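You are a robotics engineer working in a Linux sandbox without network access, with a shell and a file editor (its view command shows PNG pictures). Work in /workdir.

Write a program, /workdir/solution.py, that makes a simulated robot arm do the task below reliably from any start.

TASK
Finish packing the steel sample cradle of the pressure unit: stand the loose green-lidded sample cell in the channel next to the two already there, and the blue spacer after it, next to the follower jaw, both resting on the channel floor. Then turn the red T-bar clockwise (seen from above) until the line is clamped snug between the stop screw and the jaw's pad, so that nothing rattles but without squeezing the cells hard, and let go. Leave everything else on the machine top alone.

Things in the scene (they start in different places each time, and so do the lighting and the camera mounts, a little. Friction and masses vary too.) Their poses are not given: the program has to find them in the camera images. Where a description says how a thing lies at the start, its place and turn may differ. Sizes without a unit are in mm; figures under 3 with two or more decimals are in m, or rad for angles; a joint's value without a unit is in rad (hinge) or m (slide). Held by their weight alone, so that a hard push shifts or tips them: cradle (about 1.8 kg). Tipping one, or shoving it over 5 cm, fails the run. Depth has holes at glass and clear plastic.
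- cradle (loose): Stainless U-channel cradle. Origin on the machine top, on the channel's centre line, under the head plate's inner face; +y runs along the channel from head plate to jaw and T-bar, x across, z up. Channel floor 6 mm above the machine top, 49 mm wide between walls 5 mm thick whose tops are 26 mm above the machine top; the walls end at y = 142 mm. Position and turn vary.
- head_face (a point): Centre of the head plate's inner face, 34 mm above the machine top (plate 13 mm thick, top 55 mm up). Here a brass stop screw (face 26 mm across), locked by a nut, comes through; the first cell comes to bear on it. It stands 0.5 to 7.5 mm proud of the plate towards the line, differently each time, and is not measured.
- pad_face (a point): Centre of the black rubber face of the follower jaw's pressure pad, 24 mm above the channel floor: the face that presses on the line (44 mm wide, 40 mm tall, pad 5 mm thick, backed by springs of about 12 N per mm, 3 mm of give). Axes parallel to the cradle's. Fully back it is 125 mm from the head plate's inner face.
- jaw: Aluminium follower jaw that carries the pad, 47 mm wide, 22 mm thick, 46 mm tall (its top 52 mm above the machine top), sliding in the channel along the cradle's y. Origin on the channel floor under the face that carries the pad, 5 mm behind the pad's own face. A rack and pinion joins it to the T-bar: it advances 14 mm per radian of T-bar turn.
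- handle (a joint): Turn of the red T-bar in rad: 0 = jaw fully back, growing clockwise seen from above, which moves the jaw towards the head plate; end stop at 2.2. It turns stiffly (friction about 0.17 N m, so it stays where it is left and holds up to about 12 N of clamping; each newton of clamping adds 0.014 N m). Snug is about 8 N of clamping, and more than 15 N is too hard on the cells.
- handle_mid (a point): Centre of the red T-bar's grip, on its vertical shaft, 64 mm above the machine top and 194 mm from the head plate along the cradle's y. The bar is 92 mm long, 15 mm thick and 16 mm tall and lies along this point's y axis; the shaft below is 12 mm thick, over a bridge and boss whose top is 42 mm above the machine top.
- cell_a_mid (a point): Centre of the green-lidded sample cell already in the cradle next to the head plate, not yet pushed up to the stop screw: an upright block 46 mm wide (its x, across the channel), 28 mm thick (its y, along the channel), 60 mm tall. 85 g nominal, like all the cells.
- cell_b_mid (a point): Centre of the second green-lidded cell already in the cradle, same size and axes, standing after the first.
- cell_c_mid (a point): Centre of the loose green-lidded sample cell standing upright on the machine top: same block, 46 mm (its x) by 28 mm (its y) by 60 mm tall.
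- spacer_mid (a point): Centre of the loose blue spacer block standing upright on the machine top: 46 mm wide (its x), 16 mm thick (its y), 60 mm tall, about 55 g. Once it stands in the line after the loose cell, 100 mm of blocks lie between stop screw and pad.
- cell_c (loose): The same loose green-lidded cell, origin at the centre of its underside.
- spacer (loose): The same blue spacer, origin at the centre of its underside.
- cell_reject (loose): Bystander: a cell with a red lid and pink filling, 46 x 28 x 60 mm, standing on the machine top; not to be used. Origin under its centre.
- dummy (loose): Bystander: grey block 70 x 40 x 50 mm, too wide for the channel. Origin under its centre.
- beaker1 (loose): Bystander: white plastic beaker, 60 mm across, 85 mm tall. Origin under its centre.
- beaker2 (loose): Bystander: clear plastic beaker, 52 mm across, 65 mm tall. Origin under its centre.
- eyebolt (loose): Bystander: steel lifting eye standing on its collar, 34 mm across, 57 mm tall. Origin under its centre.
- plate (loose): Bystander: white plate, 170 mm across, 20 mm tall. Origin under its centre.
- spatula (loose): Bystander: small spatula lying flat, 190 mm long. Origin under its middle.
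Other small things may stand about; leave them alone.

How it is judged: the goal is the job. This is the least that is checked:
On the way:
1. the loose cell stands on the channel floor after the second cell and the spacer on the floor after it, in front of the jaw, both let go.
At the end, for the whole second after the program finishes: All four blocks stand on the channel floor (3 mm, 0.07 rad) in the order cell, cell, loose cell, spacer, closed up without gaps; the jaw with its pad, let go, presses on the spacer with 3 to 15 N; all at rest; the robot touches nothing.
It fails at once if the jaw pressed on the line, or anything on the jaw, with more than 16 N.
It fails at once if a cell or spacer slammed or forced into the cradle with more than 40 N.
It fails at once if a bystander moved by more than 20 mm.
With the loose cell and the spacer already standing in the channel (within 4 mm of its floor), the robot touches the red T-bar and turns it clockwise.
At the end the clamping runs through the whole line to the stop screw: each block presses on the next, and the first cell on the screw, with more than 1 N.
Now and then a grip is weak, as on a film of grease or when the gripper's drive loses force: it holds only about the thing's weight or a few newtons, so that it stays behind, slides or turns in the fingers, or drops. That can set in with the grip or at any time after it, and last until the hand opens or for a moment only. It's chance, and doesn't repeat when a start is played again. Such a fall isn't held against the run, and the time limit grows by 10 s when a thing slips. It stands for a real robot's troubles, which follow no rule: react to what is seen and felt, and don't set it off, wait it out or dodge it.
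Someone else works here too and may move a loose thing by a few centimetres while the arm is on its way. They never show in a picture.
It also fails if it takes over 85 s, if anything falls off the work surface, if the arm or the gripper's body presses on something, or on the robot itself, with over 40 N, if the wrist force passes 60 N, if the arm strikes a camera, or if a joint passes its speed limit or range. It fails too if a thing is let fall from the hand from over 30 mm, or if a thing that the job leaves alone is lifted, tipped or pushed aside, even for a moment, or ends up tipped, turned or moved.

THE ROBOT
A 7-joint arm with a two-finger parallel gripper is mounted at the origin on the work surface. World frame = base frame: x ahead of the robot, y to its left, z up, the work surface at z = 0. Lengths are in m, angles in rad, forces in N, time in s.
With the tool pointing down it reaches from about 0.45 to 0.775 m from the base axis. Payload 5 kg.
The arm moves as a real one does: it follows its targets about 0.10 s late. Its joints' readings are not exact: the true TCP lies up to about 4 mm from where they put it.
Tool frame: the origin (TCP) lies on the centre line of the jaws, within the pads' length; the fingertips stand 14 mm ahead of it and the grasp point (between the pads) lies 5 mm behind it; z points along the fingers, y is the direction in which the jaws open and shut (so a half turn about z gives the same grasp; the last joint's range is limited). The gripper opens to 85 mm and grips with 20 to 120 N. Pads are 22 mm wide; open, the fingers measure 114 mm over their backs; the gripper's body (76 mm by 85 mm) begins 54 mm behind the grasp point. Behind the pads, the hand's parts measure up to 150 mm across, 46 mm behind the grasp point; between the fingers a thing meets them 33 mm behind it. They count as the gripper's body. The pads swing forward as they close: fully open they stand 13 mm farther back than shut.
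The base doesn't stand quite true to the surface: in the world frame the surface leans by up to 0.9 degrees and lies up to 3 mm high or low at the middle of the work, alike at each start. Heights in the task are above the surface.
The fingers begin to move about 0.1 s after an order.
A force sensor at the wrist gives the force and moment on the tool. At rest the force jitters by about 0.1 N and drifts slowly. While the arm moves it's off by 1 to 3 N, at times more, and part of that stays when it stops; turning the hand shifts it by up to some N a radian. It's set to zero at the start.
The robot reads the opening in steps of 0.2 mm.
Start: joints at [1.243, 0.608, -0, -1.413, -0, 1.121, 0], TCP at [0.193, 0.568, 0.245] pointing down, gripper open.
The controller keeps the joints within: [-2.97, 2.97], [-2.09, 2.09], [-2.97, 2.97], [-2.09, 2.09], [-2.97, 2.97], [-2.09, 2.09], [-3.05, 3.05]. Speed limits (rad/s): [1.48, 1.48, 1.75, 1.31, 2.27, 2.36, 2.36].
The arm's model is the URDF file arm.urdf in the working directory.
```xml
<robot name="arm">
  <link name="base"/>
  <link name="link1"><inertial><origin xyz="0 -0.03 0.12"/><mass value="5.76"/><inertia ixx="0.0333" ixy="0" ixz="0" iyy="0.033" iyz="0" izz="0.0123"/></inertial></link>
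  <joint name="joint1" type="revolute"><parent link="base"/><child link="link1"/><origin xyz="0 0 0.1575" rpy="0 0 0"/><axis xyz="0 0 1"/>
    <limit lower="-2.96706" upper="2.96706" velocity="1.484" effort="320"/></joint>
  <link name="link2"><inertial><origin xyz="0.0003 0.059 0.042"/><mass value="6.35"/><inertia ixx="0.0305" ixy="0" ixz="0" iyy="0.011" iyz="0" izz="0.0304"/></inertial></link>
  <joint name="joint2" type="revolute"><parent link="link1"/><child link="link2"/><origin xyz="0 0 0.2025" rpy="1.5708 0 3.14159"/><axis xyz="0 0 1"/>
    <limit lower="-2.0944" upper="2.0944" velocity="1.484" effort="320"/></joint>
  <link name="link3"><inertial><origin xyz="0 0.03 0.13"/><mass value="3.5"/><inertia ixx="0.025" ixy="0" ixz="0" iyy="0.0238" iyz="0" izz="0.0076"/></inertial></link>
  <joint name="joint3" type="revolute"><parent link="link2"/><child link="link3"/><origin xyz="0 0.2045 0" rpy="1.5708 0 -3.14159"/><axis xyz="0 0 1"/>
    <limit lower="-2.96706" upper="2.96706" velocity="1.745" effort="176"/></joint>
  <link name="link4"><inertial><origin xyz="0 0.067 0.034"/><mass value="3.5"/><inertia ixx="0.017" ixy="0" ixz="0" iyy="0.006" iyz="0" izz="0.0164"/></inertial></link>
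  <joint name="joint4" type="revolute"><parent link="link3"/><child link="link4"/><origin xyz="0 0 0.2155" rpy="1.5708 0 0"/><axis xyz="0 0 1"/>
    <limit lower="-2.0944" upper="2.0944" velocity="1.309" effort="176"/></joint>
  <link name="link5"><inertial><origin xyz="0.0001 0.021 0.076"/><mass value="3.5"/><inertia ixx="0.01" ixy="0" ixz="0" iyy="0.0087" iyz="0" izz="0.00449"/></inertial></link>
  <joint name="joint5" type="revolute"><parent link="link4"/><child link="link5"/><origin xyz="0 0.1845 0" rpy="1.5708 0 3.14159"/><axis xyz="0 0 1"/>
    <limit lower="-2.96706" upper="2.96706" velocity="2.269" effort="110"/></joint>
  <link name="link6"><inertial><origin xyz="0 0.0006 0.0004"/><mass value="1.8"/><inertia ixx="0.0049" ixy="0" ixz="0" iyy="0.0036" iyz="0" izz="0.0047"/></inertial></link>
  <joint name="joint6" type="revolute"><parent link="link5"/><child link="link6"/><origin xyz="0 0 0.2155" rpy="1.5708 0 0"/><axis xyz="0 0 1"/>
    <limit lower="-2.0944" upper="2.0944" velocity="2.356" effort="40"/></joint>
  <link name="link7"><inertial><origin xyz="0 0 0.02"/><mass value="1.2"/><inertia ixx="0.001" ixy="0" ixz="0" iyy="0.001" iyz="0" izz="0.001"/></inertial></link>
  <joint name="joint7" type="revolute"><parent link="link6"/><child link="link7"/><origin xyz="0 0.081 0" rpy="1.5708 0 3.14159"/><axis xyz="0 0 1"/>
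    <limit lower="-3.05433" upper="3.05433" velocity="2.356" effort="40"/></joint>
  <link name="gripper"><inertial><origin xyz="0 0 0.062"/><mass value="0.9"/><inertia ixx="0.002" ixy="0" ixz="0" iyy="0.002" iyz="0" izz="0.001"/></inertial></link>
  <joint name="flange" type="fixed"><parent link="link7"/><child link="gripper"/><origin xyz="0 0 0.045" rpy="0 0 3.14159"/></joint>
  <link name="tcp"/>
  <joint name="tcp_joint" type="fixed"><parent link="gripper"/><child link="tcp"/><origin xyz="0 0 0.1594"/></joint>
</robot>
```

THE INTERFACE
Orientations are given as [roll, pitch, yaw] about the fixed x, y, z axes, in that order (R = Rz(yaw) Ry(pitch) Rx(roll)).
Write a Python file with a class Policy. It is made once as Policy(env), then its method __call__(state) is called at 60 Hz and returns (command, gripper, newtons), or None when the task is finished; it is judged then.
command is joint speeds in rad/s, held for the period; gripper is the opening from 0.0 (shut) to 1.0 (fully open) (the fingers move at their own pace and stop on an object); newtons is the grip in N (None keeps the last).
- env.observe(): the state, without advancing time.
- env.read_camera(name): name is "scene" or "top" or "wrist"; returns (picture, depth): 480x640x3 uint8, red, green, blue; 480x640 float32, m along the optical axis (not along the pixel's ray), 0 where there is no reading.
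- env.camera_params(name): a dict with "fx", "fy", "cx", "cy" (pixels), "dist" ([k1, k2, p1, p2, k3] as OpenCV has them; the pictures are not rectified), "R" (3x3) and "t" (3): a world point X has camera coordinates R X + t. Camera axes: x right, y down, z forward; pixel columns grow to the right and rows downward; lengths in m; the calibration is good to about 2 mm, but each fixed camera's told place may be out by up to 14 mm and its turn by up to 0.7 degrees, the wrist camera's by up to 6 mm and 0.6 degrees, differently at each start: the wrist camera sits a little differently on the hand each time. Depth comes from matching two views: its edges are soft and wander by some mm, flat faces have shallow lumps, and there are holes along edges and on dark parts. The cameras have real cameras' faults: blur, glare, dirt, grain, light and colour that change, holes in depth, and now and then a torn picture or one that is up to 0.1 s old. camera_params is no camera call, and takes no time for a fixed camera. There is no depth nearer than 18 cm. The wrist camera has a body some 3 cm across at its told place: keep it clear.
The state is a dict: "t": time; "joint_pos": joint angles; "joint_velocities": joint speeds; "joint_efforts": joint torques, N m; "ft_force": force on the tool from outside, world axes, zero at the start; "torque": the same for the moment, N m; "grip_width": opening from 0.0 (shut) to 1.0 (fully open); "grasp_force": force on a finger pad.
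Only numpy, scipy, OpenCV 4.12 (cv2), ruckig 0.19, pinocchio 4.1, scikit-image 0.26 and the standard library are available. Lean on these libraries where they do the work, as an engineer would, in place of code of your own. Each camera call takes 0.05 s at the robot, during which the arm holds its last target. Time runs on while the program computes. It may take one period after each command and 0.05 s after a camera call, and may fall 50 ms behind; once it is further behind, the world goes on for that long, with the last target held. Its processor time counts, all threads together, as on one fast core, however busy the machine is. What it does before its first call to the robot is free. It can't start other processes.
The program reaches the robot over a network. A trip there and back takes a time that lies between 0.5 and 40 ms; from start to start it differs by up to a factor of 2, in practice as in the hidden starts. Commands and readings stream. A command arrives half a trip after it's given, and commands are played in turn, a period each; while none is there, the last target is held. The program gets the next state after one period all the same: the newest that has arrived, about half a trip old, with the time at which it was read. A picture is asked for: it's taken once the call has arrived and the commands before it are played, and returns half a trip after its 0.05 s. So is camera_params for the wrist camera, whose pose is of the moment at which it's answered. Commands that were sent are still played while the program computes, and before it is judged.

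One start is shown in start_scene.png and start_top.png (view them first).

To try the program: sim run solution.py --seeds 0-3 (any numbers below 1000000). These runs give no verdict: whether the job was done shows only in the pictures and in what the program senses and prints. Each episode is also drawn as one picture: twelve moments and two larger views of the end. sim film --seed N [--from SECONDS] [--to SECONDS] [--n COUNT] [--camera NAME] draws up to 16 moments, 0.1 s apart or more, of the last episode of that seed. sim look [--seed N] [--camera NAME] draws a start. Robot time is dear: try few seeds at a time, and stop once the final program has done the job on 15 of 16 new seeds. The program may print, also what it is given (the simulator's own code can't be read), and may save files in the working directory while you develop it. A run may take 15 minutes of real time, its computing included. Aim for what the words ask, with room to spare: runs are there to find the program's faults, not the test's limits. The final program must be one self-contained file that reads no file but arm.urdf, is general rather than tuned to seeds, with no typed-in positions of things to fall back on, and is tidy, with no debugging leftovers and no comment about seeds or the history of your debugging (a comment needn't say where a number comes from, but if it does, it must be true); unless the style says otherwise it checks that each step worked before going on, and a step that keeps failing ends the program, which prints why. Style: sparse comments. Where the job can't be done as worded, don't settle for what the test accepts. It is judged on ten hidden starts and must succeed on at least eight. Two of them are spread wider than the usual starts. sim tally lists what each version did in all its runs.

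View /workdir/start_scene.png

View /workdir/start_top.png

```bash
cd /workdir; ls -la; sim --help; sim run --help; sim film --help; sim look --help; nproc; free -g; python3 -V
```

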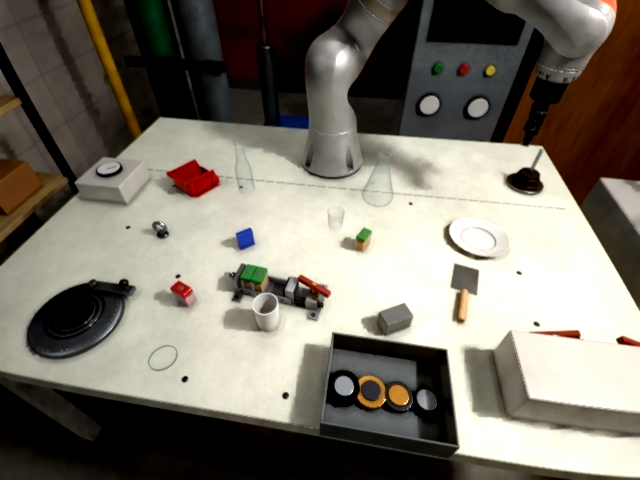

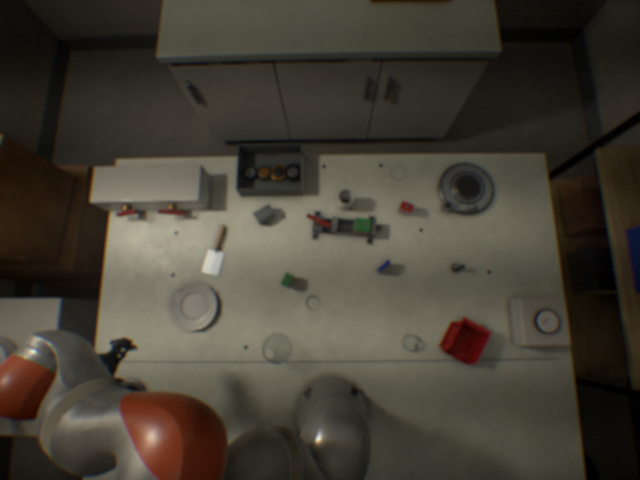

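```text
total 668
drwxr-xr-x  3 agent agent   4096 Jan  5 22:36 .
drwxr-xr-x 23 root  root    4096 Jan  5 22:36 ..
-rw-r--r--  1 agent agent   3293 Jan  1  1970 arm.urdf
drwxr-xr-x  2 agent agent   4096 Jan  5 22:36 pics
-rw-r--r--  1 agent agent 327640 Jan  1  1970 start_scene.png
-rw-r--r--  1 agent agent 336579 Jan  1  1970 start_top.png
usage: sim [-h] {run,look,film,tally} ...

positional arguments:
  {run,look,film,tally}

options:
  -h, --help            show this help message and exit
usage: sim run [-h] [--seeds SEEDS] [--film] program

positional arguments:
  program

options:
  -h, --help     show this help message and exit
  --seeds SEEDS
  --film
usage: sim film [-h] [--seed SEED] [--from START] [--to STOP] [--n N]
                [--camera CAMERA]

options:
  -h, --help       show this help message and exit
  --seed SEED
  --from START
  --to STOP
  --n N
  --camera CAMERA
usage: sim look [-h] [--seed SEED] [--camera CAMERA]

options:
  -h, --help       show this help message and exit
  --seed SEED
  --camera CAMERA
4
               total        used        free      shared  buff/cache   available
Mem:               7           0           6           0           0           7
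Swap:              0           0           0
Python 3.13.15
```

```bash
cd /workdir; mkdir -p dev data; cat > dev/grab.py <<'E'
import numpy as np, pickle, time, os
class Policy:
    def __init__(s, env):
        s.env=env
    def __call__(s, st):
        d={'st':st}
        for n in ['scene','top','wrist']:
            d[n]=(s.env.read_camera(n), s.env.camera_params(n))
        print(st)
        for n in ['scene','top','wrist']: print(n,d[n][1])
        pickle.dump(d,open('/workdir/data/start_%d.pkl'%(time.time()*1000),'wb'))
        return None
E
time sim run dev/grab.py --seeds 0-7 | cut -c1-400 | head -80; ls data pics
```

```text
seed 0: ran (1.45 s)
  peaks (forces smoothed over 0.04 s; joint_speed as a share of its limit): {'wrist_N': 0.03, 'joint_speed': 0.0}
  printed:
    {'t': 0.0, 'joint_pos': array([ 1.24298197e+00,  6.07790097e-01,  3.43401286e-05, -1.41319278e+00,
            1.41810903e-08,  1.12055241e+00,  3.40728431e-05]), 'joint_velocities': array([-0.00170353, -0.0007187 , -0.00132834,  0.00011519,  0.00067927,
            0.0034578 ,  0.00013072]), 'joint_efforts': array([-5.45114362e-01, -5.85946950e+01, -6.07518887e-01,  2.38127064e+01,
           -6.55864194e-01,  1.94757471e-02,  1.91351049e-02]), 'ft_force': array([0., 0., 0.]), 'torque': array([-0.0021255 , -0.00137485, -0.00319708]), 'grasp_force': 0.0, 'grip_width': 1.0009133489461357}
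    scene {'fx': 338.74, 'fy': 337.82, 'cx': 316.53, 'cy': 232.51, 'dist': array([ 0.057, -0.05 ,  0.   ,  0.   ,  0.   ]), 'R': array([[-0.13481855,  0.99059909,  0.02318182],
           [ 0.68328145,  0.10988559, -0.72183906],
           [-0.71760046, -0.08147759, -0.6916726 ]]), 't': array([ 0.06418168, -0.28843506,  1.35451883])}
    top {'fx': 332.2857142857143, 'fy': 332.2857142857143, 'cx': 325.7857142857143, 'cy': 260.64285714285717, 'dist': array([-0.0284,  0.    ,  0.    ,  0.    ,  0.    ]), 'R': array([[ 0.00518294, -0.99993651, -0.01000557],
           [-0.98530122, -0.0033981 , -0.17079215],
           [ 0.1707473 ,  0.0107437 , -0.98525628]]), 't': array([0.00217533, 0.5122254 , 1.13843691])}
    wrist {'fx': 428.82666666666665, 'fy': 431.72, 'cx': 319.5, 'cy': 239.5, 'dist': array([-0.06538,  0.06   ,  0.     ,  0.     ,  0.     ]), 'R': array([[ 9.46881380e-01, -3.21582997e-01,  1.66355701e-04],
           [-3.08972595e-01, -9.09607142e-01,  2.77760298e-01],
           [-8.91716708e-02, -2.63057454e-01, -9.60650399e-01]]), 't': array([0.01268309, 0.53980404, 0.54645824])}
seed 1: ran (1.45 s)
  peaks (forces smoothed over 0.04 s; joint_speed as a share of its limit): {'wrist_N': 0.03, 'joint_speed': 0.0}
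  printed:
    {'t': 0.0, 'joint_pos': array([ 1.24300378e+00,  6.07810089e-01,  3.91803239e-06, -1.41321450e+00,
            6.17647637e-06,  1.12061011e+00, -9.04487920e-06]), 'joint_velocities': array([-1.45316856e-03, -8.28710252e-05,  1.93809680e-03,  1.59631360e-03,
            8.94179453e-04,  2.15823770e-03,  6.21225652e-04]), 'joint_efforts': array([-5.42319854e-01, -5.85739013e+01, -5.97522552e-01,  2.38374591e+01,
           -6.37341346e-01,  2.74620207e-02,  1.88095300e-02]), 'ft_force': array([0., 0., 0.]), 'torque': array([ 0.00315491, -0.0072183 ,  0.00213561]), 'grasp_force': 0.0, 'grip_width': 1.0009133489461357}
    scene {'fx': 338.74, 'fy': 337.82, 'cx': 316.53, 'cy': 232.51, 'dist': array([ 0.057, -0.05 ,  0.   ,  0.   ,  0.   ]), 'R': array([[-1.60595459e-01,  9.87020312e-01,  4.68439094e-05],
           [ 7.11155464e-01,  1.15743132e-01, -6.93441730e-01],
           [-6.84446494e-01, -1.11330280e-01, -7.20512710e-01]]), 't': array([ 0.08679356, -0.34100885,  1.32787281])}
    top {'fx': 332.2857142857143, 'fy': 332.2857142857143, 'cx': 325.7857142857143, 'cy': 260.64285714285717, 'dist': array([-0.0284,  0.    ,  0.    ,  0.    ,  0.    ]), 'R': array([[ 0.0145458 , -0.99982727,  0.0115694 ],
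           [-0.98412191, -0.01636242, -0.17673804],
           [ 0.17689682, -0.0088149 , -0.98418993]]), 't': array([-0.00244729,  0.50454821,  1.11339836])}
    wrist {'fx': 428.82666666666665, 'fy': 431.72, 'cx': 319.5, 'cy': 239.5, 'dist': array([-0.06538,  0.06   ,  0.     ,  0.     ,  0.     ]), 'R': array([[ 9.46881380e-01, -3.21582997e-01,  1.66355701e-04],
           [-3.08972595e-01, -9.09607142e-01,  2.77760298e-01],
           [-8.91716708e-02, -2.63057454e-01, -9.60650399e-01]]), 't': array([0.01267649, 0.53980261, 0.54646107])}
seed 2: ran (1.46 s)
  peaks (forces smoothed over 0.04 s; joint_speed as a share of its limit): {'wrist_N': 0.03, 'joint_speed': 0.0}
  printed:
    {'t': 0.0, 'joint_pos': array([ 1.24303315e+00,  6.07810835e-01,  1.79481612e-05, -1.41319482e+00,
           -1.75570496e-05,  1.12062761e+00,  5.49310205e-06]), 'joint_velocities': array([ 1.07581553e-03,  6.00228844e-04,  1.11559265e-03, -1.13296847e-03,
            6.82828495e-04,  1.28465457e-03,  9.19941932e-05]), 'joint_efforts': array([-5.45489490e-01, -5.85929876e+01, -6.28600521e-01,  2.38124796e+01,
           -6.50167512e-01,  2.08869923e-02, -3.35667054e-03]), 'ft_force': array([0., 0., 0.]), 'torque': array([ 0.00079455,  0.00414524, -0.00225765]), 'grasp_force': 0.0, 'grip_width': 1.0009133489461357}
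    scene {'fx': 338.74, 'fy': 337.82, 'cx': 316.53, 'cy': 232.51, 'dist': array([ 0.057, -0.05 ,  0.   ,  0.   ,  0.   ]), 'R': array([[-0.16438586,  0.98589433,  0.031459  ],
           [ 0.6884683 ,  0.13751649, -0.71210997],
           [-0.70639131, -0.09540228, -0.70136276]]), 't': array([ 0.05645592, -0.29674279,  1.32226524])}
    top {'fx': 332.2857142857143, 'fy': 332.2857142857143, 'cx': 325.7857142857143, 'cy': 260.64285714285717, 'dist': array([-0.0284,  0.    ,  0.    ,  0.    ,  0.    ]), 'R': array([[ 8.72392051e-04, -9.99082043e-01, -4.28288383e-02],
           [-9.84638990e-01,  6.61973451e-03, -1.74477044e-01],
           [ 1.74600397e-01,  4.23231565e-02, -9.83729359e-01]]), 't': array([0.0339618 , 0.50841394, 1.12293592])}
    wrist {'fx': 428.82666666666665, 'fy': 431.72, 'cx': 319.5, 'cy': 239.5, 'dist': array([-0.06538,  0.06   ,  0.     ,  0.     ,  0.     ]), 'R': array([[ 9.46881431e-01, -3.21582847e-01,  1.66443715e-04],
           [-3.08972485e-01, -9.09607214e-01,  2.77760185e-01],
           [-8.91715128e-02, -2.63057389e-01, -9.60650432e-01]]), 't': array([0.01266827, 0.53980104, 0.54646451])}
seed 3: ran (1.45 s)
  peaks (forces smoothed over 0.04 s; joint_speed as a share of its limit): {'wrist_N': 0.03, 'joint_speed': 0.0}
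  printed:
    {'t': 0.0, 'joint_pos': array([ 1.24301199e+00,  6.07806910e-01, -3.83991518e-06, -1.41319730e+00,
            3.55363222e-05,  1.12059862e+00,  1.23717979e-05]), 'joint_velocities': array([ 0.00018213,  0.00093813, -0.00024829, -0.00073434, -0.00014664,
           -0.00018305, -0.00013127]), 'joint_efforts': array([-5.24378369e-01, -5.85841079e+01, -6.17744310e-01,  2.37934896e+01,
           -6.50708113e-01,  3.29562320e-02,  2.31492837e-02]), 'ft_force': array([0., 0., 0.]), 'torque': array([-0.00209973, -0.00291901, -0.00446367]), 'grasp_force': 0.0, 'grip_width': 1.0009133489461357}
    scene {'fx': 338.74, 'fy': 337.82, 'cx': 316.53, 'cy': 232.51, 'dist': array([ 0.057, -0.05 ,  0.   ,  0.   ,  0.   ]), 'R': array([[-0.1817319 ,  0.98333616,  0.00484865],
           [ 0.67777314,  0.12882972, -0.72389673],
           [-0.71245848, -0.12826884, -0.68989131]]), 't': array([ 0.09765631, -0.2877467 ,  1.33966924])}
    top {'fx': 332.2857142857143, 'fy': 332.2857142857143, 'cx': 325.7857142857143, 'cy': 260.64285714285717, 'dist': array([-0.0284,  0.    ,  0.    ,  0.    ,  0.    ]), 'R': array([[ 0.01509172, -0.99983817, -0.0097912 ],
           [-0.9913097 , -0.01368175, -0.13083534],
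           [ 0.13068021,  0.01168064, -0.99135576]]), 't': array([-0.01330373,  0.48989016,  1.17201069])}
    wrist {'fx': 428.82666666666665, 'fy': 431.72, 'cx': 319.5, 'cy': 239.5, 'dist': array([-0.06538,  0.06   ,  0.     ,  0.     ,  0.     ]), 'R': array([[ 9.46881380e-01, -3.21582997e-01,  1.66355701e-04],
           [-3.08972595e-01, -9.09607142e-01,  2.77760298e-01],
           [-8.91716708e-02, -2.63057454e-01, -9.60650399e-01]]), 't': array([0.01267885, 0.53980138, 0.54645949])}
seed 4: ran (1.45 s)
  peaks (forces smoothed over 0.04 s; joint_speed as a share of its limit): {'wrist_N': 0.03, 'joint_speed': 0.0}
  printed:
    {'t': 0.0, 'joint_pos': array([ 1.24300892e+00,  6.07811007e-01,  1.17881514e-05, -1.41317981e+00,
            1.07269472e-05,  1.12059713e+00, -3.49666482e-05]), 'joint_velocities': array([-0.00048646, -0.00076992, -0.00069643,  0.00051898,  0.00050999,
            0.00051571, -0.00013571]), 'joint_efforts': array([-5.38027276e-01, -5.86098161e+01, -6.25343037e-01,  2.38162929e+01,
           -6.60167467e-01,  4.82615986e-02, -8.39396444e-03]), 'ft_force': array([0., 0., 0.]), 'torque': array([ 0.0082909 , -0.00595487,  0.00890347]), 'grasp_force': 0.0, 'grip_width': 1.0009133489461357}
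    scene {'fx': 338.74, 'fy': 337.82, 'cx': 316.53, 'cy': 232.51, 'dist': array([ 0.057, -0.05 ,  0.   ,  0.   ,  0.   ]), 'R': array([[-0.16613494,  0.98576595,  0.02578109],
           [ 0.64042671,  0.12774009, -0.75732166],
           [-0.74983519, -0.10930669, -0.65253294]]), 't': array([ 0.07955868, -0.23245225,  1.3706984 ])}
    top {'fx': 332.2857142857143, 'fy': 332.2857142857143, 'cx': 325.7857142857143, 'cy': 260.64285714285717, 'dist': array([-0.0284,  0.    ,  0.    ,  0.    ,  0.    ]), 'R': array([[-0.03231577, -0.9993521 , -0.01584503],
           [-0.98475732,  0.03454666, -0.1704686 ],
           [ 0.17090555,  0.01009468, -0.9852357 ]]), 't': array([0.01446537, 0.51912875, 1.13287013])}
    wrist {'fx': 428.82666666666665, 'fy': 431.72, 'cx': 319.5, 'cy': 239.5, 'dist': array([-0.06538,  0.06   ,  0.     ,  0.     ,  0.     ]), 'R': array([[ 9.46881380e-01, -3.21582997e-01,  1.66355701e-04],
           [-3.08972595e-01, -9.09607142e-01,  2.77760298e-01],
           [-8.91716708e-02, -2.63057454e-01, -9.60650399e-01]]), 't': array([0.01267632, 0.53980346, 0.54646143])}
data:
start_1799188648160.pkl
start_1799188648304.pkl
start_1799188648738.pkl
start_1799188648784.pkl
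start_1799188654337.pkl
start_1799188654544.pkl
start_1799188654772.pkl
start_1799188655131.pkl

pics:

real	0m13.378s
user	0m0.024s
sys	0m0.013s
```

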